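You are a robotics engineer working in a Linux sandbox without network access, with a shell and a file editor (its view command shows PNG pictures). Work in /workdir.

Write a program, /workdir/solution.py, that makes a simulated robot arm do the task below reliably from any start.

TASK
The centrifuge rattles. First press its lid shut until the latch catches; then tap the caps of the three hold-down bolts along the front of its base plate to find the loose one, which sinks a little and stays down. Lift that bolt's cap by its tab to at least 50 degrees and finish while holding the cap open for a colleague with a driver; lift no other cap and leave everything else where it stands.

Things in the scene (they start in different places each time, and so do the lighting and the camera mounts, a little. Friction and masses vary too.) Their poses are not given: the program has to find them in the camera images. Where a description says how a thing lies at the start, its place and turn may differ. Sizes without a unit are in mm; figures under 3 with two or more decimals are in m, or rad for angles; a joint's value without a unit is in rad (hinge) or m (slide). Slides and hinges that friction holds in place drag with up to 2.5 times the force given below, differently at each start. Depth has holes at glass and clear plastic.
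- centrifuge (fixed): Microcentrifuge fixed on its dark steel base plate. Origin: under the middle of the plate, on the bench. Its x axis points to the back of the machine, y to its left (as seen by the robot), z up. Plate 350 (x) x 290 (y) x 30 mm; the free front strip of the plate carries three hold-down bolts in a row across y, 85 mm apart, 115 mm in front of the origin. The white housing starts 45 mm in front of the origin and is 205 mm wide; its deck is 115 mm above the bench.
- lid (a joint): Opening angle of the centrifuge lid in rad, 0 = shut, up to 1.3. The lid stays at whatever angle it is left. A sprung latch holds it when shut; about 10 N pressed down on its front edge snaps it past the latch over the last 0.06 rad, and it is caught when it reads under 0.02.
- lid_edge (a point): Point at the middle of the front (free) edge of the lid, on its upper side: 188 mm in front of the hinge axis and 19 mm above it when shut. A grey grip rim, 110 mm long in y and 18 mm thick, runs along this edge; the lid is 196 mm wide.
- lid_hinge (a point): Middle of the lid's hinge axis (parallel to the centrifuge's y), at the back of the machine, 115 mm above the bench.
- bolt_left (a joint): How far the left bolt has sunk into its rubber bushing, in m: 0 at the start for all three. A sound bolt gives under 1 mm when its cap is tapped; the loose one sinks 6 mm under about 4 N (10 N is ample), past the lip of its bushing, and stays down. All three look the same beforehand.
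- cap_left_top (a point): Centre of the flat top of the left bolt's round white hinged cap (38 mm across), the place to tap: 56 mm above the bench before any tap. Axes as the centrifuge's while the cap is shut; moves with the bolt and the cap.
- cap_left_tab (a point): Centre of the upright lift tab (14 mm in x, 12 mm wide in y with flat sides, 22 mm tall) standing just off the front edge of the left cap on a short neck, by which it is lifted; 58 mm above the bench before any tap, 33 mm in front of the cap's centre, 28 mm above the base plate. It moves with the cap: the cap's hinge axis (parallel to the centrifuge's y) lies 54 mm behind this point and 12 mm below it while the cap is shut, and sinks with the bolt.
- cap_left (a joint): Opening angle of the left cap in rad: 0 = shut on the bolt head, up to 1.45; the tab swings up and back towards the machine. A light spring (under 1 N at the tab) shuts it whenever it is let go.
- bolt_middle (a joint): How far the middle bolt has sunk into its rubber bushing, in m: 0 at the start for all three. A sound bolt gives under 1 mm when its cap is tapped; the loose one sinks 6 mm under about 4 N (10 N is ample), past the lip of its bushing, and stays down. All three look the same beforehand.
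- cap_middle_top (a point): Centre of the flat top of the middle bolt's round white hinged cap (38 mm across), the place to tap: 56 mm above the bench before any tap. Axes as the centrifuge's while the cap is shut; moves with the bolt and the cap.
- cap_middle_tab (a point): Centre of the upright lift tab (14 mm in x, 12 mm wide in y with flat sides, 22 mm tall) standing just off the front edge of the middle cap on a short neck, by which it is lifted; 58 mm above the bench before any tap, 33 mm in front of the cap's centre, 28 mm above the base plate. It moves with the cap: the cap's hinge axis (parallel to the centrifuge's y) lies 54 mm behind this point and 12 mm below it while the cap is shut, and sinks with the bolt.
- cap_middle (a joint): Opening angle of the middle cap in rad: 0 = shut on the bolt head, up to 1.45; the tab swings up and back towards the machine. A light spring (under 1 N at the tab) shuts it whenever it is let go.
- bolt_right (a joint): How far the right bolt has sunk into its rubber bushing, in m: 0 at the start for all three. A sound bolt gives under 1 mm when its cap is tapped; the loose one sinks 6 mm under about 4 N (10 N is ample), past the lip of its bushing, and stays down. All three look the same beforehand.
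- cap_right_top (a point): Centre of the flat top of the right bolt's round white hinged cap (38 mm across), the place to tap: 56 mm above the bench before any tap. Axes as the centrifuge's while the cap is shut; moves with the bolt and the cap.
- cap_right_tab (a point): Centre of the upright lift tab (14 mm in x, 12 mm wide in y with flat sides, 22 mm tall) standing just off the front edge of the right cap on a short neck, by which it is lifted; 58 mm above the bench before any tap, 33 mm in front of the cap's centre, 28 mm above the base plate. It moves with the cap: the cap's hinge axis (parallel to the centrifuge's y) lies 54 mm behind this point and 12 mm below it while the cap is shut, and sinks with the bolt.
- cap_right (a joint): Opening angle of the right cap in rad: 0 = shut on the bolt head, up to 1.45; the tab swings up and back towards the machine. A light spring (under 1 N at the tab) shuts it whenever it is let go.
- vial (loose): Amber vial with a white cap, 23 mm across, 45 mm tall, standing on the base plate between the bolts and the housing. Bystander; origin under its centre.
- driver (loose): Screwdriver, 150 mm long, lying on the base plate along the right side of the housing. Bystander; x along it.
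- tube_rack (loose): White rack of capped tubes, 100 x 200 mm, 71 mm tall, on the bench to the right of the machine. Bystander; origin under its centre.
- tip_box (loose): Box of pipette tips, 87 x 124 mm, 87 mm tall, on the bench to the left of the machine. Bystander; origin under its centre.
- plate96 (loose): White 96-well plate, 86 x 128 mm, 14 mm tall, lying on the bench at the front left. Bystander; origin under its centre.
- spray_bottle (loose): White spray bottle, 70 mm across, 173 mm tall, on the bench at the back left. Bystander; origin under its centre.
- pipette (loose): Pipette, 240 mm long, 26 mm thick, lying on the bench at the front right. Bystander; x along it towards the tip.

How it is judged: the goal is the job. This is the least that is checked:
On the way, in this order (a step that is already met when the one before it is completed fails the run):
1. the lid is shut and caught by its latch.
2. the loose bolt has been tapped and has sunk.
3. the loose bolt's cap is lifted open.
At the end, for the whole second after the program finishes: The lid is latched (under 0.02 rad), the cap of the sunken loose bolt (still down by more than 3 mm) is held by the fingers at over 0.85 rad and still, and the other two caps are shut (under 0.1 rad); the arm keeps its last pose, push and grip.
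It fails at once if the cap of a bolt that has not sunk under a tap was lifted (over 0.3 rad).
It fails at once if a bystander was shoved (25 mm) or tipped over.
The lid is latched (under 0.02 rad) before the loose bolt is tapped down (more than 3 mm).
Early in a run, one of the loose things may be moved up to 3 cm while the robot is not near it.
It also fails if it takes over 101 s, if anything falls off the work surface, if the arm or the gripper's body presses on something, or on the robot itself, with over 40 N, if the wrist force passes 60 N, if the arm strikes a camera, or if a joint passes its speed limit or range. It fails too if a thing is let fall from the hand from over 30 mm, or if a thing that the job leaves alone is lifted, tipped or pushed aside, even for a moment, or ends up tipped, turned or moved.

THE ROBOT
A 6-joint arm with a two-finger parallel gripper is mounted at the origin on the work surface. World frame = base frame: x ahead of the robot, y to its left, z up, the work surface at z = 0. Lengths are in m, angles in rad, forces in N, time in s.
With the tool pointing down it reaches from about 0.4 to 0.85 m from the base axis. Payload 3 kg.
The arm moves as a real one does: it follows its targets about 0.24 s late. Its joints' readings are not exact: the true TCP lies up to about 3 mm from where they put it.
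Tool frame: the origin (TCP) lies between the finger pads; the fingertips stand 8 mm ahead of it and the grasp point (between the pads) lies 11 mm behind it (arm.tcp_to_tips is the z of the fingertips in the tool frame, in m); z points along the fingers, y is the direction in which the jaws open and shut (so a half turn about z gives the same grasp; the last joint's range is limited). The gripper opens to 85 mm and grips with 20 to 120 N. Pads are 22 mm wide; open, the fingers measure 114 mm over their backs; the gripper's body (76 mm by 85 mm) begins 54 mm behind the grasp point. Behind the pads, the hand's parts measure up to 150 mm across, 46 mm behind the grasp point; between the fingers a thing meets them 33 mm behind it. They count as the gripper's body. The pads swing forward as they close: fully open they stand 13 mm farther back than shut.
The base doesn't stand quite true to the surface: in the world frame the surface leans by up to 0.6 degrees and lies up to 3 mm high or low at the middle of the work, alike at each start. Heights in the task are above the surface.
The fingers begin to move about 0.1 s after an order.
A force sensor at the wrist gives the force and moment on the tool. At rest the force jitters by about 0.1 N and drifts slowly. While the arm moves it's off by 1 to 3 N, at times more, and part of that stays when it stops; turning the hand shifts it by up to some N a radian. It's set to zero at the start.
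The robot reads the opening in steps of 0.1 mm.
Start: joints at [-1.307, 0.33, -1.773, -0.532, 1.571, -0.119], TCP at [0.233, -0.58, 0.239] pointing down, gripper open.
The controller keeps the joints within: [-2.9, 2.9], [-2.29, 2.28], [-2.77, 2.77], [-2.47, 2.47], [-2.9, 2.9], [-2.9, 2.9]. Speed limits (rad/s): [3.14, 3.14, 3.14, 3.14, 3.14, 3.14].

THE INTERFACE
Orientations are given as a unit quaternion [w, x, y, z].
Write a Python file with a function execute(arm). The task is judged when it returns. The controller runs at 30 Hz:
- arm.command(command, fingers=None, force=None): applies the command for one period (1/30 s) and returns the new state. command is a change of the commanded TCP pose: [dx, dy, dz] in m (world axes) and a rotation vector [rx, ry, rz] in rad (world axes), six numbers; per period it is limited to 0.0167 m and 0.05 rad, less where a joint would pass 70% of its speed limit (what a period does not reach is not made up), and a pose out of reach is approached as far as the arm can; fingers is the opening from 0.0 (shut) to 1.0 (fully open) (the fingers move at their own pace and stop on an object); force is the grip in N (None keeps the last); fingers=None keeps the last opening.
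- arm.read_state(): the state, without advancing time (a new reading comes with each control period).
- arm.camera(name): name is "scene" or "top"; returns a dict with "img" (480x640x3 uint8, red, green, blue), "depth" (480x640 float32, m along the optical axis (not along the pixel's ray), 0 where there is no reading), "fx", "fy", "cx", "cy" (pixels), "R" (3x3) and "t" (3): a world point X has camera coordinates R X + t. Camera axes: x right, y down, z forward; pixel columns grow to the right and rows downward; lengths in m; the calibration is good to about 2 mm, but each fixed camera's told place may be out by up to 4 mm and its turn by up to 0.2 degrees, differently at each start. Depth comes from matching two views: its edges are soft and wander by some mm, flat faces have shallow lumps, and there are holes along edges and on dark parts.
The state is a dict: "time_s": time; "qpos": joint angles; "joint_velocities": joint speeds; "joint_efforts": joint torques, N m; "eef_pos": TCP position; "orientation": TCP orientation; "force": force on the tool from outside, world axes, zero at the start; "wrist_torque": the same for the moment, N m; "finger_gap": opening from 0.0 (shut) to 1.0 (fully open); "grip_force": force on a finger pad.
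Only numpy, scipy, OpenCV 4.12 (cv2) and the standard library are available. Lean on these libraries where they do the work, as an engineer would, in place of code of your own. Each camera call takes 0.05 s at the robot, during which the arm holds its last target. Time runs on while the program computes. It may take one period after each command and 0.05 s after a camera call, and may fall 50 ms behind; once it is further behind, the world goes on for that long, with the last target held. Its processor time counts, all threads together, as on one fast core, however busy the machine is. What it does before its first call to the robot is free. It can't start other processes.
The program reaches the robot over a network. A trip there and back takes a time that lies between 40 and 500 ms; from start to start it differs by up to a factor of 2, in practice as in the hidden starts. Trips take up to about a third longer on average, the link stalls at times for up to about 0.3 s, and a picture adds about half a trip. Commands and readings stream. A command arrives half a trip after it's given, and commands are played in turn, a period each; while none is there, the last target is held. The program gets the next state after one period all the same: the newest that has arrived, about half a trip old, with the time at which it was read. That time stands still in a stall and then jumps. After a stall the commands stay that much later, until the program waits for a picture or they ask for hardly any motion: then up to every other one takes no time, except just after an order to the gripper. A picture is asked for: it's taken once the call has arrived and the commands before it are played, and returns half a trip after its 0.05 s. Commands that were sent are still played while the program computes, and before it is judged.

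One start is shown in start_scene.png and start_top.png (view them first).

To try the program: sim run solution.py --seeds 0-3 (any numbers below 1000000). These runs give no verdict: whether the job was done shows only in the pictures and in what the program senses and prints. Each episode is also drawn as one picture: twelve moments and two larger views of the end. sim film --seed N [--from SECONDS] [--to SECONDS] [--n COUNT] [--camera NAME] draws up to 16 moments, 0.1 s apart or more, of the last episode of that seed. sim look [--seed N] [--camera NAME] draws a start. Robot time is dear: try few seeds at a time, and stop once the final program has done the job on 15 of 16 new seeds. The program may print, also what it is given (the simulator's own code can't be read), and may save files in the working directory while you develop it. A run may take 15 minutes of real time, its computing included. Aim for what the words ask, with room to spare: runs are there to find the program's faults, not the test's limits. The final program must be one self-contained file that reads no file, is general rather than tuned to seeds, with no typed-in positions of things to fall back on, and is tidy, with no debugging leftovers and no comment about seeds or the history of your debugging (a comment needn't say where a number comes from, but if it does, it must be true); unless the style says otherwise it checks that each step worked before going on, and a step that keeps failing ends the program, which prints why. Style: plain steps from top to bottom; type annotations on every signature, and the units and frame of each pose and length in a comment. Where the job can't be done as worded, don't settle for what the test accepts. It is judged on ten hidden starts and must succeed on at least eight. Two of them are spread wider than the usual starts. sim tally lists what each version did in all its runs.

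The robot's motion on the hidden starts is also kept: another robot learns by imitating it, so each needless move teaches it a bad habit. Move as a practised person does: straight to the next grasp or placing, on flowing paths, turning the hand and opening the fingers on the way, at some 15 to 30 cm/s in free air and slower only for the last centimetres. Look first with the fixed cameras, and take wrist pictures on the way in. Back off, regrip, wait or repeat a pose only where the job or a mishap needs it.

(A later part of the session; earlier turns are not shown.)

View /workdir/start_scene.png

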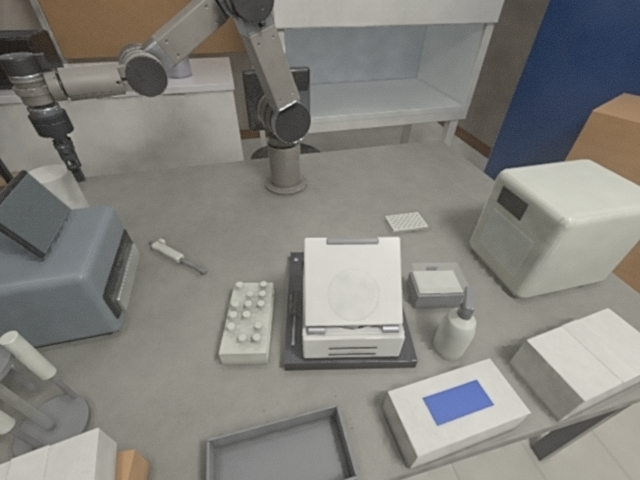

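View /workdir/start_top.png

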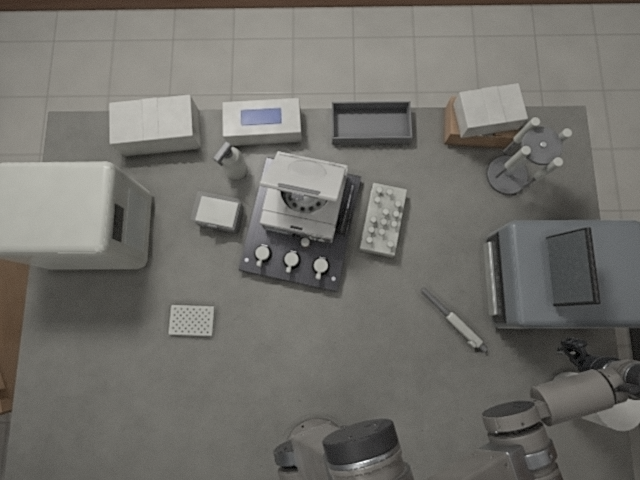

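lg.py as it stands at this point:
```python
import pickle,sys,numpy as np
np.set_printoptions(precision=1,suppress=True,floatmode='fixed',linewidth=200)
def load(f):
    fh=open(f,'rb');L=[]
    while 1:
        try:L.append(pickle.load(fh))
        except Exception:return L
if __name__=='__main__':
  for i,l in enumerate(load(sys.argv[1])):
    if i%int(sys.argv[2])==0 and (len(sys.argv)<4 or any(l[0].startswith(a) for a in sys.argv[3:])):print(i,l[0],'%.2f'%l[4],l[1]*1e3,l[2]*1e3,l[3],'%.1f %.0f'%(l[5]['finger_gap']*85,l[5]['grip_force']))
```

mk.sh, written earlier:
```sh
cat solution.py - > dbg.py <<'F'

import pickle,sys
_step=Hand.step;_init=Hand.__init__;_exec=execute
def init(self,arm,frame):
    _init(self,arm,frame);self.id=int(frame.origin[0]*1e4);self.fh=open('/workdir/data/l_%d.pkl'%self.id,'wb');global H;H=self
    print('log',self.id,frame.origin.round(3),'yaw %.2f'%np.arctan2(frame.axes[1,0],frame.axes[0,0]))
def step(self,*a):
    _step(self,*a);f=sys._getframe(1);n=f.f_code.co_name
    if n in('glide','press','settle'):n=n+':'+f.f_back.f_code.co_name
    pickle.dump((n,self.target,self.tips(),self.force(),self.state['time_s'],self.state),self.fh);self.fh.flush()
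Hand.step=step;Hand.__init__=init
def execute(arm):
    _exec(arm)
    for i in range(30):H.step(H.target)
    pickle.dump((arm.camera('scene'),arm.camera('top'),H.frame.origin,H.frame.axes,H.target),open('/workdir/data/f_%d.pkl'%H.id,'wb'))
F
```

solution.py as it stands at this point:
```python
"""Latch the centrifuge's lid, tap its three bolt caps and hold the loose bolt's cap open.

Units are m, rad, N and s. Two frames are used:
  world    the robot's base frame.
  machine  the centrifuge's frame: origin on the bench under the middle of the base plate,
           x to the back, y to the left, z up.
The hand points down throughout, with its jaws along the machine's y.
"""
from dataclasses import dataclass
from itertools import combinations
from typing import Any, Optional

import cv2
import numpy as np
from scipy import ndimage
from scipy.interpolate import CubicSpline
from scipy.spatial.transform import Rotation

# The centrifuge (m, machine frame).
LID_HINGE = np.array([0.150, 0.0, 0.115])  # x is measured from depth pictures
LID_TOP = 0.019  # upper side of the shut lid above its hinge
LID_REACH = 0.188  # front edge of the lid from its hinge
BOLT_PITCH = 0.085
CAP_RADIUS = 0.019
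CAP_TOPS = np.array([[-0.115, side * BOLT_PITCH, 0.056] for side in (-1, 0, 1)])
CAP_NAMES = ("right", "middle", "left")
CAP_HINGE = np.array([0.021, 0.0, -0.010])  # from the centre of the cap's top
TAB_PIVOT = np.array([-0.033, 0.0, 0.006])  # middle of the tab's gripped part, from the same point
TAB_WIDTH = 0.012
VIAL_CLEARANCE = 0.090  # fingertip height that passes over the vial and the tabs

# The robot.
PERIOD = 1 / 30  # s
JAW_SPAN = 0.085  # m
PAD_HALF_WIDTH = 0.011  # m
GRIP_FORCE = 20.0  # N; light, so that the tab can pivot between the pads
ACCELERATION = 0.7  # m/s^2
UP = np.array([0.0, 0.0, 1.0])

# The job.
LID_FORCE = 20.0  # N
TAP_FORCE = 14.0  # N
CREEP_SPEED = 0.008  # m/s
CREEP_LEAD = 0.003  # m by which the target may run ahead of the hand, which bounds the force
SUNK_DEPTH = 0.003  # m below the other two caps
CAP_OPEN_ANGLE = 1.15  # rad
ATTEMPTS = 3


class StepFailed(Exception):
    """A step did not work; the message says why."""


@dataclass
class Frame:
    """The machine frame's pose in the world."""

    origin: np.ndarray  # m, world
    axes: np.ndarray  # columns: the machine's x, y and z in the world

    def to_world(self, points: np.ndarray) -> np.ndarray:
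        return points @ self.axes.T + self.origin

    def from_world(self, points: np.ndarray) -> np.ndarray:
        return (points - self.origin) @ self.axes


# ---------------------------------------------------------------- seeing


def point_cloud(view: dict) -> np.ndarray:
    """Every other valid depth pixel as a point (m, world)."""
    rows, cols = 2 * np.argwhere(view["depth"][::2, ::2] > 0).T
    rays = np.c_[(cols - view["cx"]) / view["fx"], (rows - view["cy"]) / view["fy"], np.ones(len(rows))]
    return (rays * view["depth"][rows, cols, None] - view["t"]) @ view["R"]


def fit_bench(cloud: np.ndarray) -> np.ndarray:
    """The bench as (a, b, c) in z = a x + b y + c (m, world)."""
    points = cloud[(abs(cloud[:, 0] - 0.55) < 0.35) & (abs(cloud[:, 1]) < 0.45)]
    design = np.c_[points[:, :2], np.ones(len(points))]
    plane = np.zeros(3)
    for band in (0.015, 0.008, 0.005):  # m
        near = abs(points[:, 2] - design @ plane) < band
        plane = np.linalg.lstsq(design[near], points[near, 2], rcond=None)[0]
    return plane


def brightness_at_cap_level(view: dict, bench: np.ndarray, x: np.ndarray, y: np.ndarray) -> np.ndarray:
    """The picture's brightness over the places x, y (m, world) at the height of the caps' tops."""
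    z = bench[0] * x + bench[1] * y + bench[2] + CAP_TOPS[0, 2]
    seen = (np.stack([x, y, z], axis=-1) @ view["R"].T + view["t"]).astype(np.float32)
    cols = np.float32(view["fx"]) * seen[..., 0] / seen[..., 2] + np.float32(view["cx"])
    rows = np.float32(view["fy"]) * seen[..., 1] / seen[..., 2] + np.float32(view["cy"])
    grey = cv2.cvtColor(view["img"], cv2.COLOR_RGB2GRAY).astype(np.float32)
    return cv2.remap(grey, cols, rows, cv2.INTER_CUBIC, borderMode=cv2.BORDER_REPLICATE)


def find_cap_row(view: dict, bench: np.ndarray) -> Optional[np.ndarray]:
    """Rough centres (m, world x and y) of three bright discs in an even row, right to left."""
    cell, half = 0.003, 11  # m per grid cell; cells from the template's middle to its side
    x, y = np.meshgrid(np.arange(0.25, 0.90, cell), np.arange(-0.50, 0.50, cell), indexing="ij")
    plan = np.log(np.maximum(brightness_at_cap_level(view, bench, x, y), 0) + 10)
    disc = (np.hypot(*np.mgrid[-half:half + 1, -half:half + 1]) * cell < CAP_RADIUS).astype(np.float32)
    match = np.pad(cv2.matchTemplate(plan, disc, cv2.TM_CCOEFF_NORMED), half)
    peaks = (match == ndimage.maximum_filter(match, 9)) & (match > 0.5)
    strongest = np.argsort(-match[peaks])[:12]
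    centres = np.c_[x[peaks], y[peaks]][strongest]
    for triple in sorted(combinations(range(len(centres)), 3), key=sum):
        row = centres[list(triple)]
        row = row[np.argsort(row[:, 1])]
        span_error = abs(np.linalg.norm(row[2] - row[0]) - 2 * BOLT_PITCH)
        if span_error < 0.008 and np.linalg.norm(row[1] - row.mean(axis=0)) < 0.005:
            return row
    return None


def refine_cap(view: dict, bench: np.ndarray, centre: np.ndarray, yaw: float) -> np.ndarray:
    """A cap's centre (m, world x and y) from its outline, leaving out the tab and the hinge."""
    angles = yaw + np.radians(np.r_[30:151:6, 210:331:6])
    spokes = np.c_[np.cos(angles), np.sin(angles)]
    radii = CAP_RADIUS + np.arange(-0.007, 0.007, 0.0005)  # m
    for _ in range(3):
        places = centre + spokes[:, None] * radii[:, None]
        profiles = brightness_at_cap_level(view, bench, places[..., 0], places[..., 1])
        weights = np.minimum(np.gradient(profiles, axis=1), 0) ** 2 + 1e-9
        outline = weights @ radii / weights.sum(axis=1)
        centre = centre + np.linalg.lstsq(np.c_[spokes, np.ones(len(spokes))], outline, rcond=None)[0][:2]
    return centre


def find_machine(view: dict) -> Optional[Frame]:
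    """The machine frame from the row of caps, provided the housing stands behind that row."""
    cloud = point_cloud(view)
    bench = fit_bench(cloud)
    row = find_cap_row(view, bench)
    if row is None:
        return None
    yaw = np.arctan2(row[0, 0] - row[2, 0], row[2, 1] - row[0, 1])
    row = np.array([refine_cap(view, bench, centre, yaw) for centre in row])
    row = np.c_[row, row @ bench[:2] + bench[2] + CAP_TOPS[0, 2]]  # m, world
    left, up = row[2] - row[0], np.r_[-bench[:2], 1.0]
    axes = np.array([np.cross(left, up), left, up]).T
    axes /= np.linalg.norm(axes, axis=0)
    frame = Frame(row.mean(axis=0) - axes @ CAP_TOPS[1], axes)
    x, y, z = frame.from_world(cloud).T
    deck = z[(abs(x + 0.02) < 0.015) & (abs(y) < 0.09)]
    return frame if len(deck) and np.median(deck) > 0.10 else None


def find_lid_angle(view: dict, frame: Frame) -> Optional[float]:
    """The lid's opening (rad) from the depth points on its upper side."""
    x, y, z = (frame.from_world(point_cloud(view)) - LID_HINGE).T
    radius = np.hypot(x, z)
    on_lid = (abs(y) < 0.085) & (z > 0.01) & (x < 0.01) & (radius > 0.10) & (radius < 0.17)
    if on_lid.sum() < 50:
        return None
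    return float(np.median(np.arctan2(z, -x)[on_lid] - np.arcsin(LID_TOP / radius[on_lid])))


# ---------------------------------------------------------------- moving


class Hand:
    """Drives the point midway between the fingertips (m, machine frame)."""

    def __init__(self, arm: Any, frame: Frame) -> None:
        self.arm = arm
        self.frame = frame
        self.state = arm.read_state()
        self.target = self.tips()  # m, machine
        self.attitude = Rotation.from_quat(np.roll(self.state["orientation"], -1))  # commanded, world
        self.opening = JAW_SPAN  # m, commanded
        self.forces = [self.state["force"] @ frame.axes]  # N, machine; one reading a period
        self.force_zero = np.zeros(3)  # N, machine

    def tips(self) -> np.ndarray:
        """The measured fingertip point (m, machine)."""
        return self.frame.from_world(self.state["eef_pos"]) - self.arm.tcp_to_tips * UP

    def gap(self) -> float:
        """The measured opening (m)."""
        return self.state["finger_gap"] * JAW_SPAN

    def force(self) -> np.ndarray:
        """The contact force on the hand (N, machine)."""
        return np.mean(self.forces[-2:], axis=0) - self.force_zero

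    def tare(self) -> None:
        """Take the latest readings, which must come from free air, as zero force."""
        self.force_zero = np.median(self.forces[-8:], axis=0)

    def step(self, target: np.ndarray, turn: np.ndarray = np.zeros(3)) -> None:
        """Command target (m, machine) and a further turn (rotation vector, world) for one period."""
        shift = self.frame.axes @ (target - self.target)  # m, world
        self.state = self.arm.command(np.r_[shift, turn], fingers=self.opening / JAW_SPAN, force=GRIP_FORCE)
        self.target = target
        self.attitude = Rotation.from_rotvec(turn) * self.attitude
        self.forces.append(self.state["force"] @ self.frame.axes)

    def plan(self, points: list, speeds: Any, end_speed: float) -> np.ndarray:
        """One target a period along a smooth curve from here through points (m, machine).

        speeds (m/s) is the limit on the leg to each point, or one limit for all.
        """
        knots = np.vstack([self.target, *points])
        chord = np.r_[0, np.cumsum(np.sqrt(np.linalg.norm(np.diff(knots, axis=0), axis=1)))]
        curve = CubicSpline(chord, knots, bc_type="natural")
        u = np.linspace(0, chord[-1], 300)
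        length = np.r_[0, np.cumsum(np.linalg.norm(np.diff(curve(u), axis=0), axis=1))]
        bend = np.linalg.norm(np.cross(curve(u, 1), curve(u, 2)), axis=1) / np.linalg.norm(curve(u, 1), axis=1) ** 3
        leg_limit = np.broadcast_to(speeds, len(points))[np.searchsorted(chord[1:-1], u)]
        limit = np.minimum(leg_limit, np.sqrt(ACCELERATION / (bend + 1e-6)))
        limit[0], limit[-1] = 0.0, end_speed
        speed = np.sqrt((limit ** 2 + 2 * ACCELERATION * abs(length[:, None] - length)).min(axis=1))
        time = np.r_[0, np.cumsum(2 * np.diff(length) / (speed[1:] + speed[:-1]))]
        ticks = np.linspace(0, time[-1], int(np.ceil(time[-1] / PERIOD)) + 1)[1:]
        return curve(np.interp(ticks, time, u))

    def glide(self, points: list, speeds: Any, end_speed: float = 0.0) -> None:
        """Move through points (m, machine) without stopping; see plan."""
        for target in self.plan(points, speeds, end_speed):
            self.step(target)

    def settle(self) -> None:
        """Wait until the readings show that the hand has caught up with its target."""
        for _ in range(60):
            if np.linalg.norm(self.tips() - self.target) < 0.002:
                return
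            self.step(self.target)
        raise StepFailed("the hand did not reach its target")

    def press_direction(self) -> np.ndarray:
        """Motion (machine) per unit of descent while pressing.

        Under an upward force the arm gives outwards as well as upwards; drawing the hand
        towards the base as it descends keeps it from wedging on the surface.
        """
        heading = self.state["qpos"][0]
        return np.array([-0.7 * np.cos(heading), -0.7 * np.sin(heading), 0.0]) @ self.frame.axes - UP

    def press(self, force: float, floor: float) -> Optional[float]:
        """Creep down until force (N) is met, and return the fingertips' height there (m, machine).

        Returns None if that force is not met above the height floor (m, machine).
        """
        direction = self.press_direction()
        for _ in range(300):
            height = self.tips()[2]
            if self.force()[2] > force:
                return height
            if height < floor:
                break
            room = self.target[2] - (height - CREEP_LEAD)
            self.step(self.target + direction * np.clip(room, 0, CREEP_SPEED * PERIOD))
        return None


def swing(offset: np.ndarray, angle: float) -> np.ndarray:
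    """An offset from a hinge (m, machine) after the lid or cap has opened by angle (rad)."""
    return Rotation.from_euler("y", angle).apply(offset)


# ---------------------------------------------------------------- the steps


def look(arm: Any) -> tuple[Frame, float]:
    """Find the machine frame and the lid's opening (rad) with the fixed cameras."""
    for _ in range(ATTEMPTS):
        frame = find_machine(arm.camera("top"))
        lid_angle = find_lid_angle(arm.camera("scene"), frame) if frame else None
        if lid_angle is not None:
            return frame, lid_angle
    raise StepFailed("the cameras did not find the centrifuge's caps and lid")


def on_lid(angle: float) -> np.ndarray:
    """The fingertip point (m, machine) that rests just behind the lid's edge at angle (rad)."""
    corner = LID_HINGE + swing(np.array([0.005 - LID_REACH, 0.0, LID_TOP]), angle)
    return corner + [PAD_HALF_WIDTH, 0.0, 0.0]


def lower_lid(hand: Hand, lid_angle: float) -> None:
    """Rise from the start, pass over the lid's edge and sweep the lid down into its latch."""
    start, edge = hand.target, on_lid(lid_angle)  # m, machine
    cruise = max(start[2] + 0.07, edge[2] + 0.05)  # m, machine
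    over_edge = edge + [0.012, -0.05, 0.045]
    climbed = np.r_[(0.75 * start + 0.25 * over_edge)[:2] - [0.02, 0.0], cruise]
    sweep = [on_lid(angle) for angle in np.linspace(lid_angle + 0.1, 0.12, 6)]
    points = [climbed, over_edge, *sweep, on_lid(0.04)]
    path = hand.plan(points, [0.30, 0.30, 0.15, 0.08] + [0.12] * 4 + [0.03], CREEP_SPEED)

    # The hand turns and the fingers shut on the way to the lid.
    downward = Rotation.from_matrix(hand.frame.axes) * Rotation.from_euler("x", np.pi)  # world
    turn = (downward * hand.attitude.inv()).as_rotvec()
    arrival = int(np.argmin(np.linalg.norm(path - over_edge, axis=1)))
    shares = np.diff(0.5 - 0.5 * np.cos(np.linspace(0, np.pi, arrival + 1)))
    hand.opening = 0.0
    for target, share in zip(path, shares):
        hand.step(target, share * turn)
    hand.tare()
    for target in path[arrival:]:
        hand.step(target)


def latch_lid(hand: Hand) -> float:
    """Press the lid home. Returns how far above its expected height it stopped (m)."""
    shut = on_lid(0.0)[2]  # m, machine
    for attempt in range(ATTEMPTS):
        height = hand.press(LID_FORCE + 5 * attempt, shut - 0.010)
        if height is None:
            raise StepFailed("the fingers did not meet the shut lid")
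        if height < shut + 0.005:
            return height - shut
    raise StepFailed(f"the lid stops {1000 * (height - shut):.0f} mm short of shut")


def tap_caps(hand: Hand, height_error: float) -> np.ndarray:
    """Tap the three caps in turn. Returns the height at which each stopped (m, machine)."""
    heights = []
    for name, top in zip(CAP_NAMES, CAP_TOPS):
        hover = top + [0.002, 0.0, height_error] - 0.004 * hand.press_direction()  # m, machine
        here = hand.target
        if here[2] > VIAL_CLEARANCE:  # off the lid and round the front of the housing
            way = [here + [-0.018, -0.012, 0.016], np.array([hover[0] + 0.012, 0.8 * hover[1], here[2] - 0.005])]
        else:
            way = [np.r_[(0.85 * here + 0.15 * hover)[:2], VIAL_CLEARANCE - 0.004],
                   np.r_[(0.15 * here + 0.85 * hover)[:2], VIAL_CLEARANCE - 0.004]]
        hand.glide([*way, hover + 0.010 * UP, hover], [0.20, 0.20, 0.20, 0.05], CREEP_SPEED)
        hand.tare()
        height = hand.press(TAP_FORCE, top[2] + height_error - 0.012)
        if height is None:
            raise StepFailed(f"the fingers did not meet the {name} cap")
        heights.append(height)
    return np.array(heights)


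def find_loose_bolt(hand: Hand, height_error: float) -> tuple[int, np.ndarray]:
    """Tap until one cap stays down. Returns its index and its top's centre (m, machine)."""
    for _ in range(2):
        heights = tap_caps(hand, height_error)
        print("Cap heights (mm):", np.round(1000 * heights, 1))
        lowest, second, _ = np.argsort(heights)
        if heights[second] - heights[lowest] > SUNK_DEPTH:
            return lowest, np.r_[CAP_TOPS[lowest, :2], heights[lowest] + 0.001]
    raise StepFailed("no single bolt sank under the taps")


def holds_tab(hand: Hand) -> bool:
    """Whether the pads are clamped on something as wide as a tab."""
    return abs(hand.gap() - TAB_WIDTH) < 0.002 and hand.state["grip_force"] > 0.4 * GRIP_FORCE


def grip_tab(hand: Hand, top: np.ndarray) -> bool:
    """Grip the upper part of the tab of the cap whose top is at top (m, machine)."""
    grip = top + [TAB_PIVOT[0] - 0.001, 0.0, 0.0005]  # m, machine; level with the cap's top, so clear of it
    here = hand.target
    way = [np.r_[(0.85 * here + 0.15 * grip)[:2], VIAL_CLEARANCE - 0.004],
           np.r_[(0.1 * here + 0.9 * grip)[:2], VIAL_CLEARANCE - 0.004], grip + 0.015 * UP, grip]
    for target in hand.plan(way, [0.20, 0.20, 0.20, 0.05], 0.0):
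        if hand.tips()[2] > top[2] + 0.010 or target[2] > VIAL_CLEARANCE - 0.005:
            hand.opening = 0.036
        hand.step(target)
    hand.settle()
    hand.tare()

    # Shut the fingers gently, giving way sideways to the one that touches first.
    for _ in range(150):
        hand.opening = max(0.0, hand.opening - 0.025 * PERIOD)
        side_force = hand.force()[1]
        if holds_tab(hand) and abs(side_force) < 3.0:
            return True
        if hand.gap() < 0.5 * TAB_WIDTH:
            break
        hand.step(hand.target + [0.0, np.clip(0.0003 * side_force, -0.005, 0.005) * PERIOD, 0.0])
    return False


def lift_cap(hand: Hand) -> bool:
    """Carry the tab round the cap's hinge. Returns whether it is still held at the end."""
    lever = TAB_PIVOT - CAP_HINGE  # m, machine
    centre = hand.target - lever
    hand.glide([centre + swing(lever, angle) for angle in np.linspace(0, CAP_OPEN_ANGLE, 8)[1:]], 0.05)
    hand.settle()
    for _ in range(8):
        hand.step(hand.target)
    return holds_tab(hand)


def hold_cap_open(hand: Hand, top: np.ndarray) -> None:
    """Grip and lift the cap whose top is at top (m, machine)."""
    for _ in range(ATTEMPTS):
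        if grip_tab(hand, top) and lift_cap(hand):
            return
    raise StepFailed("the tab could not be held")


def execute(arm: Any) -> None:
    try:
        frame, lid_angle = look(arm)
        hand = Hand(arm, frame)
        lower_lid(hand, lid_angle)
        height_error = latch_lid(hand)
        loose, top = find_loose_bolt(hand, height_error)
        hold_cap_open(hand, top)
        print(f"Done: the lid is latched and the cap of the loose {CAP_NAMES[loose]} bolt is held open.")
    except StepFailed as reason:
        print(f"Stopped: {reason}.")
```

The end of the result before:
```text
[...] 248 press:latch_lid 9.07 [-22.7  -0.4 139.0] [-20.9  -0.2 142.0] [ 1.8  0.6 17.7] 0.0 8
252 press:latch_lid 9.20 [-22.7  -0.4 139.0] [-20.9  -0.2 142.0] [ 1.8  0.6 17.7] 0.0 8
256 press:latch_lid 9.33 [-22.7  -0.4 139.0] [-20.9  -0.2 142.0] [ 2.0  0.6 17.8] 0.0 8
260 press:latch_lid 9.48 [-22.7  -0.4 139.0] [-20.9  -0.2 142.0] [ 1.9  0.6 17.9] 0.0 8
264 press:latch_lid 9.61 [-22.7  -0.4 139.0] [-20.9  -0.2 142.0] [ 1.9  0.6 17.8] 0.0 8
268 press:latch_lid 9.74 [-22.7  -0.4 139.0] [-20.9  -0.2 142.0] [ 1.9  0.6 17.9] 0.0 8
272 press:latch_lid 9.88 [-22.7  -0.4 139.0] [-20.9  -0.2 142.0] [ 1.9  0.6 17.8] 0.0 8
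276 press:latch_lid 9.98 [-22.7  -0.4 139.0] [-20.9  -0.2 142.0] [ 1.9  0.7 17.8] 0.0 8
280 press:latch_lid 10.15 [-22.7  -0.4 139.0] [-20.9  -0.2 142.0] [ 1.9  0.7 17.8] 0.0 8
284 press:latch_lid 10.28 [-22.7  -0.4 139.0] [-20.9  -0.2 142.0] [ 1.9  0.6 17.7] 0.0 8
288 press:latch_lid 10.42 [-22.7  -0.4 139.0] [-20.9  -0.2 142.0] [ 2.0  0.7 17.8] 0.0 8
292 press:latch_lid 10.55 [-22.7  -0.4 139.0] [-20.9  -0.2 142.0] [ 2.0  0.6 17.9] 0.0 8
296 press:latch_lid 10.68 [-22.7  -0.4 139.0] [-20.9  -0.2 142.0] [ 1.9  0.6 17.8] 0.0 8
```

```bash
cd /workdir; python3 - <<'E'
s=open('solution.py').read()
s=s.replace("CREEP_LEAD = 0.003  # m by which the target may run ahead of the hand, which bounds the force\n","")
s=s.replace("ACCELERATION = 0.7","STIFFNESS = 7000.0  # N per m that the target lies below the hand, along press_direction\nACCELERATION = 0.7")
s=s.replace("        direction = self.press_direction()\n","        direction = self.press_direction()\n        lead = force / STIFFNESS + 0.002  # m; bounds the force however late the readings come\n").replace("height - CREEP_LEAD","height - lead")
s=s.replace("LID_FORCE = 20.0","LID_FORCE = 28.0")
open('solution.py','w').write(s)
E
sh mk.sh; sim run dbg.py --seeds 0; python3 lg.py data/l_6018.pkl 3 | sed -n '43,300p'
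```

```text
seed 0: ran (26.46 s, 0.11 s of it while the program computed)
  peaks (forces smoothed over 0.04 s; joint_speed as a share of its limit): {'wrist_N': 43.73, 'joint_speed': 0.22}
  printed:
    log 6018 [ 0.602 -0.133  0.   ] yaw -0.38
    Cap heights (mm): [55.1 49.  54.8]
    Done: the lid is latched and the cap of the loose middle bolt is held open.
seed 0 drawn, picture: /workdir/pics/film_12_0.png
1 run
126 press:latch_lid 4.79 [-21.1   0.0 141.3] [-17.8  -0.4 155.5] [ 1.8 -1.7  2.0] -0.0 1
129 press:latch_lid 4.89 [-21.1   0.0 141.3] [-18.9  -0.3 151.4] [ 2.1 -1.2  2.0] -0.0 1
132 press:latch_lid 4.98 [-21.1   0.0 141.3] [-19.7  -0.3 148.1] [ 2.1 -0.9  2.0] -0.0 1
135 press:latch_lid 5.08 [-21.3  -0.0 141.0] [-20.3  -0.3 145.2] [ 1.9 -1.0  1.9] -0.0 1
138 press:latch_lid 5.18 [-21.8  -0.0 140.2] [-20.6  -0.2 143.6] [ 1.6 -1.2  3.4] -0.0 2
141 press:latch_lid 5.27 [-22.4  -0.0 139.4] [-20.6  -0.2 143.1] [-1.5 -1.4  8.4] -0.0 4
144 press:latch_lid 5.38 [-23.0  -0.1 138.6] [-20.6  -0.2 142.8] [-2.3 -1.3  9.7] -0.0 5
147 press:latch_lid 5.48 [-23.5  -0.1 137.8] [-20.7  -0.2 142.5] [-1.6 -1.4 12.3] -0.0 6
150 press:latch_lid 5.59 [-24.1  -0.1 137.0] [-20.7  -0.2 142.3] [-0.6 -1.2 15.2] -0.0 8
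153 press:latch_lid 5.67 [-24.6  -0.1 136.2] [-20.8  -0.2 142.1] [ 0.9 -1.0 17.9] -0.0 9
156 press:latch_lid 5.78 [-24.8  -0.1 136.0] [-21.0  -0.3 141.8] [ 4.8 -1.0 17.4] -0.0 7
159 press:latch_lid 5.89 [-25.3  -0.1 135.2] [-21.3  -0.3 141.0] [12.6 -0.2 11.6] -0.0 6
162 press:latch_lid 5.99 [-25.8  -0.2 134.5] [-22.4  -0.3 139.6] [8.6 0.4 8.2] -0.0 4
165 press:latch_lid 6.08 [-26.4  -0.2 133.7] [-23.2  -0.4 138.5] [6.5 0.4 6.5] -0.0 3
168 press:latch_lid 6.18 [-27.0  -0.2 132.9] [-24.0  -0.4 137.5] [4.9 0.1 5.3] -0.0 2
171 press:latch_lid 6.28 [-27.5  -0.2 132.1] [-24.8  -0.4 136.3] [ 3.0 -0.2  3.4] -0.0 2
174 press:latch_lid 6.35 [-28.1  -0.2 131.3] [-25.4  -0.5 135.5] [ 2.6 -0.1  3.2] -0.0 1
177 press:latch_lid 6.47 [-28.6  -0.2 130.5] [-26.3  -0.5 134.3] [ 1.2 -0.1  1.8] -0.0 1
180 press:latch_lid 6.58 [-29.2  -0.3 129.7] [-26.7  -0.4 133.6] [ 2.0 -1.0  3.3] -0.0 2
183 press:latch_lid 6.67 [-29.8  -0.3 128.9] [-26.8  -0.4 133.5] [ 1.7 -0.9  7.9] -0.0 4
186 press:latch_lid 6.79 [-30.3  -0.3 128.1] [-26.8  -0.4 133.5] [ 1.8 -0.8 13.4] -0.0 7
189 press:latch_lid 6.88 [-30.8  -0.3 127.4] [-26.8  -0.4 133.4] [ 1.8 -0.7 17.9] 0.0 9
192 press:latch_lid 6.99 [-30.9  -0.3 127.3] [-26.8  -0.4 133.3] [ 2.0 -0.6 23.2] 0.0 12
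195 press:latch_lid 7.08 [-30.9  -0.3 127.3] [-26.9  -0.4 133.2] [ 2.3 -0.7 27.7] 0.0 14
198 glide:tap_caps 7.18 [-31.8  -0.7 128.4] [-26.9  -0.4 133.2] [ 2.2 -0.6 32.0] 0.0 16
201 glide:tap_caps 7.26 [-36.6  -3.1 134.5] [-26.9  -0.4 133.1] [ 2.5 -0.5 34.8] 0.0 17
204 glide:tap_caps 7.38 [-45.9  -9.6 142.0] [-26.9  -0.4 133.1] [ 3.7 -0.5 36.5] 0.0 18
207 glide:tap_caps 7.47 [-58.2 -21.4 144.6] [-27.0  -0.4 133.1] [10.7 -0.1 39.2] 0.0 20
210 glide:tap_caps 7.58 [-71.5 -36.0 142.5] [-29.0  -0.5 133.4] [21.3  1.6 20.6] -0.0 9
213 glide:tap_caps 7.68 [-83.9 -50.5 136.7] [-36.9  -0.8 133.6] [ 2.8 -0.3  3.2] -0.0 0
216 glide:tap_caps 7.79 [-94.9 -63.8 126.8] [-47.2  -7.3 136.9] [-0.3  0.9  0.2] 0.0 0
219 glide:tap_caps 7.89 [-103.0  -74.2  112.4] [-59.2 -18.1 137.5] [0.4 0.7 1.0] 0.0 0
222 glide:tap_caps 7.97 [-107.8  -80.9   94.3] [-68.0 -27.5 136.5] [-0.5  0.6  0.8] 0.0 0
225 glide:tap_caps 8.08 [-109.7  -84.0   78.7] [-81.2 -42.8 131.3] [-0.5  0.3  0.4] 0.0 0
228 glide:tap_caps 8.18 [-110.2  -84.9   69.6] [-90.2 -54.2 125.0] [-1.3 -0.7  0.3] 0.0 0
231 glide:tap_caps 8.28 [-110.3  -85.1   64.6] [-98.0 -65.3 113.7] [ 0.2 -0.4  0.4] 0.0 0
234 glide:tap_caps 8.38 [-110.2  -84.9   59.9] [-103.5  -72.5   99.1] [-0.5 -1.4  0.5] 0.0 0
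237 press:tap_caps 8.47 [-110.2  -84.9   59.2] [-106.7  -76.7   87.1] [-0.2 -0.3 -0.5] 0.0 0
240 press:tap_caps 8.58 [-110.2  -84.9   59.2] [-108.9  -79.3   76.4] [ 0.2  0.6 -1.2] 0.0 0
243 press:tap_caps 8.68 [-110.2  -84.9   59.2] [-109.8  -80.5   69.8] [ 0.5 -0.1 -1.1] 0.0 0
246 press:tap_caps 8.79 [-110.2  -84.9   59.2] [-110.1  -82.0   64.4] [ 0.9  0.8 -0.6] 0.0 0
249 press:tap_caps 8.85 [-110.2  -84.9   59.2] [-110.1  -82.7   62.8] [ 0.1  0.6 -1.0] 0.0 0
252 press:tap_caps 8.97 [-110.8  -84.8   58.4] [-110.1  -83.8   60.9] [ 0.3  0.1 -0.3] 0.0 0
255 press:tap_caps 9.09 [-111.3  -84.8   57.6] [-110.1  -84.4   60.3] [ 0.0  0.1 -0.3] 0.0 0
258 press:tap_caps 9.18 [-111.9  -84.7   56.8] [-110.1  -84.6   60.0] [ 0.3  0.3 -0.3] 0.0 0
261 press:tap_caps 9.27 [-112.4  -84.7   56.0] [-110.3  -84.7   59.7] [ 0.3  0.3 -0.2] 0.0 0
264 press:tap_caps 9.38 [-112.9  -84.6   55.4] [-110.7  -84.7   59.0] [ 0.4  0.5 -0.3] 0.0 0
267 press:tap_caps 9.45 [-113.4  -84.6   54.6] [-111.0  -84.7   58.5] [ 0.2  0.4 -0.2] 0.0 0
270 press:tap_caps 9.57 [-113.8  -84.5   54.0] [-111.6  -84.7   57.7] [ 0.5  0.4 -0.5] 0.0 0
273 press:tap_caps 9.69 [-114.4  -84.5   53.2] [-112.1  -84.6   56.9] [ 0.6  0.1 -0.3] 0.0 0
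276 press:tap_caps 9.76 [-114.8  -84.4   52.6] [-112.4  -84.6   56.4] [ 0.5  0.1 -0.5] 0.0 0
279 press:tap_caps 9.89 [-115.3  -84.4   51.9] [-112.9  -84.5   55.7] [0.5 0.2 1.2] 0.0 2
282 press:tap_caps 9.98 [-115.5  -84.3   51.6] [-112.9  -84.5   55.5] [-0.2  0.4  6.9] 0.0 4
285 press:tap_caps 10.09 [-115.7  -84.3   51.3] [-113.0  -84.6   55.2] [ 0.7  1.9 11.2] 0.0 6
288 glide:tap_caps 10.18 [-115.8  -84.3   51.6] [-113.0  -84.6   55.0] [-0.1  2.3 16.2] 0.0 9
291 glide:tap_caps 10.28 [-115.8  -83.9   57.0] [-113.0  -84.6   54.9] [-1.1  2.1 21.7] 0.0 11
294 glide:tap_caps 10.39 [-115.7  -82.4   69.0] [-113.0  -84.6   54.7] [-1.9  2.3 26.3] 0.0 14
297 glide:tap_caps 10.47 [-115.3  -76.7   81.6] [-113.1  -84.6   54.7] [-1.1  2.4 27.0] 0.0 14
300 glide:tap_caps 10.58 [-114.6  -66.2   88.8] [-113.0  -84.6   55.1] [ 0.1  2.2 20.5] 0.0 7
303 glide:tap_caps 10.69 [-113.4  -48.4   92.2] [-115.5  -84.3   57.6] [ 1.1  0.3 -0.9] 0.0 0
306 glide:tap_caps 10.78 [-112.1  -29.0   91.0] [-116.5  -84.0   64.8] [ 0.2 -0.7 -0.2] 0.0 0
309 glide:tap_caps 10.88 [-111.0  -12.6   85.8] [-118.3  -80.3   72.4] [ 0.4 -0.5 -0.3] 0.0 0
312 glide:tap_caps 10.98 [-110.4   -3.3   77.3] [-118.2  -70.6   79.0] [ 0.8 -0.5 -0.6] 0.0 0
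315 glide:tap_caps 11.08 [-110.2   -0.4   69.3] [-115.8  -55.5   84.4] [ 0.7  0.1 -0.3] 0.0 0
318 glide:tap_caps 11.19 [-110.2    0.0   64.4] [-113.7  -37.8   86.8] [-0.7  0.8 -1.1] 0.0 0
321 glide:tap_caps 11.29 [-110.2   -0.3   59.9] [-113.3  -23.1   83.9] [-0.0  0.4  0.1] 0.0 0
324 press:tap_caps 11.38 [-110.2   -0.4   59.2] [-112.2  -14.0   79.3] [ 0.5 -0.1  0.5] 0.0 0
327 press:tap_caps 11.47 [-110.2   -0.4   59.2] [-111.3   -7.5   73.9] [ 0.7  0.1 -0.5] 0.0 0
330 press:tap_caps 11.57 [-110.2   -0.4   59.2] [-110.8   -3.8   68.3] [0.3 0.1 0.1] 0.0 0
333 press:tap_caps 11.69 [-110.2   -0.4   59.2] [-110.5   -1.8   63.3] [ 0.6 -0.3  0.6] 0.0 0
336 press:tap_caps 11.77 [-110.6   -0.4   58.7] [-110.4   -1.3   61.7] [ 0.7 -0.3  0.3] 0.0 0
339 press:tap_caps 11.89 [-111.2   -0.4   57.9] [-110.3   -0.9   60.5] [ 0.7 -0.1  0.2] 0.0 0
342 press:tap_caps 11.98 [-111.7   -0.4   57.1] [-110.2   -0.7   60.1] [0.9 0.1 0.2] 0.0 0
345 press:tap_caps 12.08 [-112.3   -0.4   56.3] [-110.1   -0.7   59.9] [0.7 0.1 0.1] 0.0 0
348 press:tap_caps 12.17 [-112.6   -0.4   55.8] [-109.8   -0.6   59.7] [0.7 0.0 0.1] 0.0 0
351 press:tap_caps 12.28 [-112.8   -0.4   55.6] [-109.4   -0.6   59.5] [0.4 0.2 0.2] 0.0 0
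354 press:tap_caps 12.38 [-112.9   -0.4   55.4] [-109.1   -0.5   59.3] [0.3 0.3 0.2] 0.0 0
357 press:tap_caps 12.48 [-113.2   -0.4   55.0] [-109.4   -0.5   58.7] [0.3 0.3 0.5] 0.0 0
360 press:tap_caps 12.58 [-113.7   -0.4   54.2] [-110.8   -0.6   57.6] [0.4 0.4 0.4] 0.0 0
363 press:tap_caps 12.69 [-114.3   -0.4   53.4] [-111.7   -0.6   56.8] [0.5 0.1 0.3] 0.0 0
366 press:tap_caps 12.77 [-114.9   -0.4   52.6] [-112.1   -0.7   56.4] [0.5 0.2 0.4] 0.0 0
369 press:tap_caps 12.87 [-115.2   -0.4   52.1] [-112.6   -0.7   55.9] [0.5 0.2 0.4] 0.0 0
372 press:tap_caps 12.98 [-115.6   -0.4   51.5] [-112.9   -0.7   55.5] [1.2 0.3 5.5] 0.0 3
375 press:tap_caps 13.07 [-115.8   -0.4   51.3] [-113.0   -0.7   55.2] [2.2 0.2 9.0] 0.0 5
378 press:tap_caps 13.18 [-116.0   -0.4   51.0] [-113.1   -0.7   54.9] [4.5 0.3 9.7] 0.0 5
381 press:tap_caps 13.28 [-116.3   -0.4   50.6] [-113.2   -0.7   54.5] [7.0 0.2 9.7] 0.0 5
384 press:tap_caps 13.38 [-116.5   -0.4   50.3] [-113.3   -0.7   54.2] [9.0 0.4 9.2] 0.0 4
387 press:tap_caps 13.49 [-116.6   -0.4   50.1] [-113.4   -0.7   53.9] [9.1 0.6 9.5] -0.0 5
390 press:tap_caps 13.58 [-116.8   -0.4   49.8] [-113.6   -0.8   53.6] [9.4 0.6 9.6] -0.0 5
393 press:tap_caps 13.69 [-117.0   -0.4   49.5] [-113.9   -0.8   53.2] [9.8 0.5 9.9] -0.0 5
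396 press:tap_caps 13.79 [-117.4   -0.4   49.0] [-114.2   -0.8   52.9] [9.5 0.4 9.2] -0.0 4
399 press:tap_caps 13.86 [-117.6   -0.4   48.7] [-114.4   -0.8   52.6] [8.8 0.4 8.8] -0.0 4
402 press:tap_caps 13.97 [-118.0   -0.4   48.1] [-115.1   -0.8   51.9] [5.8 0.3 6.8] -0.0 3
405 press:tap_caps 14.07 [-118.5   -0.4   47.3] [-116.0   -0.9   50.8] [3.5 0.7 4.0] -0.0 2
408 press:tap_caps 14.18 [-119.1   -0.4   46.5] [-116.5   -0.9   50.3] [4.5 0.7 4.9] -0.0 2
411 press:tap_caps 14.28 [-119.5   -0.4   46.0] [-116.7   -0.9   49.9] [5.9 0.4 6.3] -0.0 3
414 press:tap_caps 14.39 [-119.8   -0.4   45.5] [-117.1   -0.9   49.3] [6.3 0.4 7.3] -0.0 4
417 press:tap_caps 14.47 [-120.0   -0.4   45.2] [-117.1   -0.9   49.1] [ 5.7  0.4 12.0] -0.0 6
420 glide:tap_caps 14.59 [-120.1   -0.4   45.5] [-117.1   -0.8   48.9] [ 5.1 -0.7 17.3] 0.0 9
423 glide:tap_caps 14.69 [-120.1   -0.2   51.0] [-117.2   -0.9   48.8] [ 4.2 -1.6 22.2] 0.0 11
426 glide:tap_caps 14.78 [-120.0    0.7   63.2] [-117.2   -0.9   48.6] [ 3.6 -1.6 25.7] 0.0 13
429 glide:tap_caps 14.85 [-119.5    5.2   78.1] [-117.2   -0.9   48.6] [ 3.8 -1.6 26.5] 0.0 13
432 glide:tap_caps 14.99 [-118.5   13.9   86.9] [-117.4   -0.9   49.2] [ 6.2 -1.2 16.9] -0.0 3
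435 glide:tap_caps 15.08 [-116.6   29.8   91.9] [-120.2   -0.4   51.7] [-0.0 -0.1 -0.4] 0.0 0
438 glide:tap_caps 15.19 [-114.4   49.2   92.1] [-122.0    2.0   60.9] [0.4 0.1 0.3] 0.0 0
441 glide:tap_caps 15.25 [-112.2   67.6   88.1] [-123.5    4.4   65.8] [-0.1 -0.0 -0.4] 0.0 0
444 glide:tap_caps 15.38 [-110.9   79.5   80.6] [-122.5   15.6   76.8] [ 0.7 -1.0  0.2] 0.0 0
447 glide:tap_caps 15.47 [-110.3   84.6   71.4] [-120.6   28.0   81.7] [ 0.4 -0.5  0.6] 0.0 0
450 glide:tap_caps 15.57 [-110.2   85.5   66.1] [-117.3   44.1   85.7] [ 0.5 -0.9 -0.1] 0.0 0
453 glide:tap_caps 15.68 [-110.2   85.3   61.2] [-114.0   61.0   86.0] [ 1.5 -0.1  0.7] 0.0 0
456 press:tap_caps 15.79 [-110.2   85.1   59.2] [-113.9   72.6   78.2] [-0.4  1.0 -1.1] 0.0 0
459 press:tap_caps 15.89 [-110.2   85.1   59.2] [-112.2   79.1   72.8] [-0.6  0.7 -0.6] 0.0 0
462 press:tap_caps 15.98 [-110.2   85.1   59.2] [-111.4   82.1   67.9] [-0.8  0.5 -0.6] 0.0 0
465 press:tap_caps 16.07 [-110.2   85.1   59.2] [-110.9   83.4   64.3] [-0.5  0.2 -0.4] 0.0 0
468 press:tap_caps 16.16 [-110.6   85.0   58.7] [-110.6   84.1   62.0] [-0.9  0.2 -0.6] 0.0 0
471 press:tap_caps 16.29 [-111.1   84.9   57.9] [-110.3   84.6   60.5] [-0.8  0.0 -0.3] 0.0 0
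474 press:tap_caps 16.39 [-111.7   84.8   57.1] [-110.2   84.7   60.1] [-1.1 -0.1 -0.1] 0.0 0
477 press:tap_caps 16.48 [-112.2   84.7   56.3] [-110.1   84.8   59.9] [-1.1 -0.0 -0.3] 0.0 0
480 press:tap_caps 16.58 [-112.6   84.7   55.8] [-109.9   84.9   59.7] [-1.0  0.1 -0.4] 0.0 0
483 press:tap_caps 16.67 [-112.7   84.7   55.6] [-109.6   85.0   59.6] [-1.0  0.2 -0.4] 0.0 0
486 press:tap_caps 16.78 [-112.8   84.6   55.4] [-109.2   85.1   59.4] [-1.2  0.2 -0.5] 0.0 0
489 press:tap_caps 16.88 [-112.9   84.6   55.3] [-109.1   85.1   59.1] [-0.4  0.2 -0.3] 0.0 0
492 press:tap_caps 16.98 [-113.4   84.5   54.6] [-110.5   84.8   57.8] [-0.8 -0.1 -0.5] 0.0 0
495 press:tap_caps 17.08 [-114.0   84.4   53.8] [-111.4   84.6   57.1] [-0.7  0.1  0.0] 0.0 0
498 press:tap_caps 17.17 [-114.5   84.3   53.0] [-111.9   84.5   56.6] [-0.9  0.2 -0.0] 0.0 0
501 press:tap_caps 17.27 [-115.1   84.2   52.2] [-112.4   84.4   56.1] [-0.7  0.1 -0.4] 0.0 0
504 press:tap_caps 17.38 [-115.5   84.2   51.6] [-112.9   84.3   55.4] [-0.1  0.1  1.0] 0.0 1
507 press:tap_caps 17.48 [-115.7   84.1   51.3] [-113.0   84.3   55.2] [0.4 0.3 6.1] 0.0 4
510 press:tap_caps 17.59 [-115.8   84.1   51.1] [-113.0   84.3   55.0] [0.9 0.4 9.4] 0.0 6
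513 press:tap_caps 17.68 [-115.9   84.1   50.9] [-113.0   84.3   54.8] [-0.2  0.4 14.6] 0.0 8
516 grip_tab 17.77 [-116.0   83.9   54.4] [-113.0   84.3   54.7] [-1.1  0.4 19.5] 0.0 10
519 grip_tab 17.88 [-116.4   83.0   64.8] [-113.0   84.3   54.6] [-1.6  0.4 22.6] 0.0 12
522 grip_tab 17.95 [-118.1   78.6   78.5] [-113.1   84.3   54.6] [-1.5  0.5 23.9] 0.0 12
525 grip_tab 18.08 [-121.7   69.4   87.2] [-113.2   84.2   54.9] [ 2.3  1.2 17.9] 0.0 6
528 grip_tab 18.18 [-128.1   53.2   92.3] [-115.9   83.7   56.8] [-1.2 -0.2 -2.1] 0.0 0
531 grip_tab 18.26 [-135.3   34.7   93.2] [-117.4   83.4   64.0] [-0.8 -0.5 -1.0] 0.0 0
534 grip_tab 18.38 [-142.3   17.0   90.1] [-120.1   79.6   75.1] [-0.6  1.0  0.3] 7.1 0
537 grip_tab 18.49 [-146.8    5.7   83.7] [-124.4   68.4   83.7] [-0.6  0.9  0.2] 24.5 0
540 grip_tab 18.58 [-148.7    0.8   73.7] [-128.8   56.3   87.8] [-1.5  0.5  0.3] 35.7 0
543 grip_tab 18.69 [-149.0   -0.0   65.3] [-134.9   41.1   89.0] [-0.6  0.5 -0.3] 36.0 0
546 grip_tab 18.78 [-149.0   -0.1   60.3] [-139.5   28.3   88.2] [-0.9  0.2  0.5] 36.0 0
549 grip_tab 18.88 [-149.0   -0.1   55.4] [-142.4   16.5   87.2] [-1.0  0.4 -0.1] 36.0 0
552 grip_tab 18.98 [-149.0   -0.0   50.9] [-144.4    9.0   82.9] [-1.0 -0.1 -0.3] 36.0 0
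555 settle:grip_tab 19.09 [-149.0   -0.0   50.5] [-146.5    3.7   74.8] [-0.9 -0.4 -0.7] 36.0 0
558 settle:grip_tab 19.19 [-149.0   -0.0   50.5] [-147.4    1.6   68.6] [-1.6 -0.1 -0.1] 36.0 0
561 settle:grip_tab 19.29 [-149.0   -0.0   50.5] [-147.9    0.6   62.2] [-1.4 -0.2 -0.5] 36.0 0
564 settle:grip_tab 19.38 [-149.0   -0.0   50.5] [-148.3    0.2   57.4] [-0.9 -0.2 -1.2] 36.0 0
567 settle:grip_tab 19.49 [-149.0   -0.0   50.5] [-148.7   -0.1   54.0] [-0.8  0.2 -0.5] 36.0 0
570 settle:grip_tab 19.57 [-149.0   -0.0   50.5] [-148.8   -0.2   52.7] [-0.5  0.4 -0.3] 36.0 0
573 grip_tab 19.68 [-149.0    0.0   50.5] [-148.8   -0.2   51.8] [-0.3  0.3  0.2] 36.0 0
576 grip_tab 19.77 [-149.0    0.0   50.5] [-148.9   -0.2   51.5] [-0.1  0.1  0.4] 36.0 0
579 grip_tab 19.88 [-149.0    0.0   50.5] [-148.9   -0.2   51.3] [-0.2  0.0  0.2] 36.0 0
582 grip_tab 19.99 [-149.0    0.0   50.5] [-148.9   -0.3   51.2] [-0.1  0.1  0.3] 33.8 0
585 grip_tab 20.09 [-149.0    0.0   50.5] [-148.9   -0.3   51.1] [-0.1  0.1  0.3] 31.3 0
588 grip_tab 20.18 [-149.0    0.0   50.5] [-148.9   -0.3   51.1] [-0.0  0.1  0.4] 29.4 0
591 grip_tab 20.28 [-149.0    0.0   50.5] [-148.9   -0.3   51.1] [-0.2  0.1  0.3] 26.5 0
594 grip_tab 20.39 [-149.0    0.0   50.5] [-148.9   -0.3   51.1] [-0.2  0.2  0.4] 23.8 0
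597 grip_tab 20.48 [-149.0    0.0   50.5] [-148.9   -0.3   51.1] [-0.1  0.1  0.3] 21.5 0
600 grip_tab 20.57 [-149.0    0.0   50.5] [-148.9   -0.3   51.1] [-0.1  0.2  0.3] 19.5 0
603 grip_tab 20.68 [-149.0    0.0   50.5] [-148.9   -0.3   51.1] [-0.0  0.1  0.4] 16.6 0
606 grip_tab 20.76 [-149.0    0.0   50.5] [-148.9   -0.3   51.1] [-0.1  0.2  0.3] 14.6 0
609 grip_tab 20.87 [-149.0    0.0   50.5] [-148.9   -0.3   51.1] [-0.3 -0.8  0.5] 12.0 1
612 glide:lift_cap 20.98 [-148.5    0.0   51.9] [-148.9   -0.3   51.1] [-1.6 -1.1  1.6] 11.3 21
615 glide:lift_cap 21.07 [-146.8    0.0   56.5] [-148.9   -0.3   51.1] [-1.6 -1.1  1.5] 11.3 21
618 glide:lift_cap 21.19 [-144.8    0.0   60.9] [-148.9   -0.3   51.1] [-1.5 -1.1  1.5] 11.3 21
621 glide:lift_cap 21.26 [-142.3    0.0   65.1] [-148.9   -0.3   51.1] [-1.5 -1.1  1.4] 11.3 21
624 glide:lift_cap 21.35 [-139.5    0.0   69.1] [-148.9   -0.3   51.1] [-1.2 -1.1  0.9] 11.3 21
627 glide:lift_cap 21.49 [-136.3    0.0   72.8] [-148.9   -0.6   53.9] [ 22.3   2.5 -10.5] 11.3 20
630 glide:lift_cap 21.58 [-132.8    0.0   76.2] [-148.1   -0.6   56.6] [ 15.9   3.0 -10.6] 11.3 20
633 glide:lift_cap 21.69 [-129.1    0.0   79.3] [-146.5   -0.6   60.1] [ 8.2  2.6 -8.2] 11.3 20
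636 glide:lift_cap 21.77 [-125.1    0.0   82.1] [-145.0   -0.4   62.8] [ 0.7  1.9 -5.2] 11.3 20
639 glide:lift_cap 21.88 [-120.8    0.0   84.6] [-141.3   -0.3   67.4] [-10.6   0.1   2.8] 11.3 21
642 glide:lift_cap 21.97 [-116.4    0.0   86.6] [-138.3   -0.3   70.8] [-13.2  -0.2   5.7] 11.3 21
645 glide:lift_cap 22.09 [-111.8    0.0   88.3] [-133.5   -0.3   75.0] [-11.8  -0.6   6.1] 11.3 22
648 glide:lift_cap 22.15 [-107.1    0.0   89.4] [-131.1   -0.3   76.8] [-10.7  -0.3   5.5] 11.3 22
651 glide:lift_cap 22.15 [-102.8    0.0   90.3] [-131.1   -0.3   76.8] [-10.7  -0.3   5.5] 11.3 22
654 settle:lift_cap 22.38 [-102.5    0.0   90.3] [-121.0   -0.2   82.9] [-10.6   0.1   9.3] 11.3 22
657 settle:lift_cap 22.47 [-102.5    0.0   90.3] [-118.1   -0.2   84.2] [-9.2  0.0  8.8] 11.3 22
660 settle:lift_cap 22.57 [-102.5    0.0   90.3] [-115.5   -0.2   85.3] [-8.5 -0.1  8.2] 11.3 22
663 settle:lift_cap 22.69 [-102.5    0.0   90.3] [-111.7   -0.3   87.0] [-5.3 -0.4  1.9] 11.3 21
666 settle:lift_cap 22.77 [-102.5    0.0   90.3] [-108.8   -0.3   88.4] [-1.2  0.2 -8.7] 11.3 20
669 settle:lift_cap 22.88 [-102.5    0.0   90.3] [-105.8   -0.3   90.0] [-1.1  0.8 -9.9] 11.3 20
672 settle:lift_cap 22.98 [-102.5    0.0   90.3] [-104.0   -0.2   90.9] [ -1.1   0.2 -12.7] 11.3 19
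675 lift_cap 23.08 [-102.5    0.0   90.3] [-103.2   -0.2   91.3] [ -0.5   0.1 -14.7] 11.3 19
678 lift_cap 23.18 [-102.5    0.0   90.3] [-102.8   -0.2   91.6] [ -0.4   0.3 -16.6] 11.3 19
681 execute 23.26 [-102.5    0.0   90.3] [-102.5   -0.2   91.5] [ -1.4   0.4 -13.1] 11.3 20
684 execute 23.39 [-102.5    0.0   90.3] [-102.1   -0.2   91.5] [-3.1  0.4 -6.8] 11.3 21
687 execute 23.49 [-102.5    0.0   90.3] [-102.0   -0.2   91.5] [-3.6  0.4 -4.2] 11.3 21
690 execute 23.55 [-102.5    0.0   90.3] [-102.0   -0.2   91.5] [-3.8  0.4 -3.1] 11.3 21
693 execute 23.68 [-102.5    0.0   90.3] [-101.9   -0.2   91.4] [-4.1  0.1 -1.2] 11.3 21
696 execute 23.78 [-102.5    0.0   90.3] [-101.9   -0.2   91.4] [-4.1  0.2 -0.6] 11.3 21
699 execute 23.89 [-102.5    0.0   90.3] [-101.9   -0.2   91.4] [-4.3  0.2 -0.3] 11.3 21
702 execute 23.95 [-102.5    0.0   90.3] [-101.9   -0.2   91.3] [-4.3  0.1 -0.1] 11.3 21
705 execute 24.06 [-102.5    0.0   90.3] [-101.9   -0.2   91.3] [-4.4  0.1  0.1] 11.3 21
708 execute 24.06 [-102.5    0.0   90.3] [-101.9   -0.2   91.3] [-4.4  0.1  0.1] 11.3 21
```

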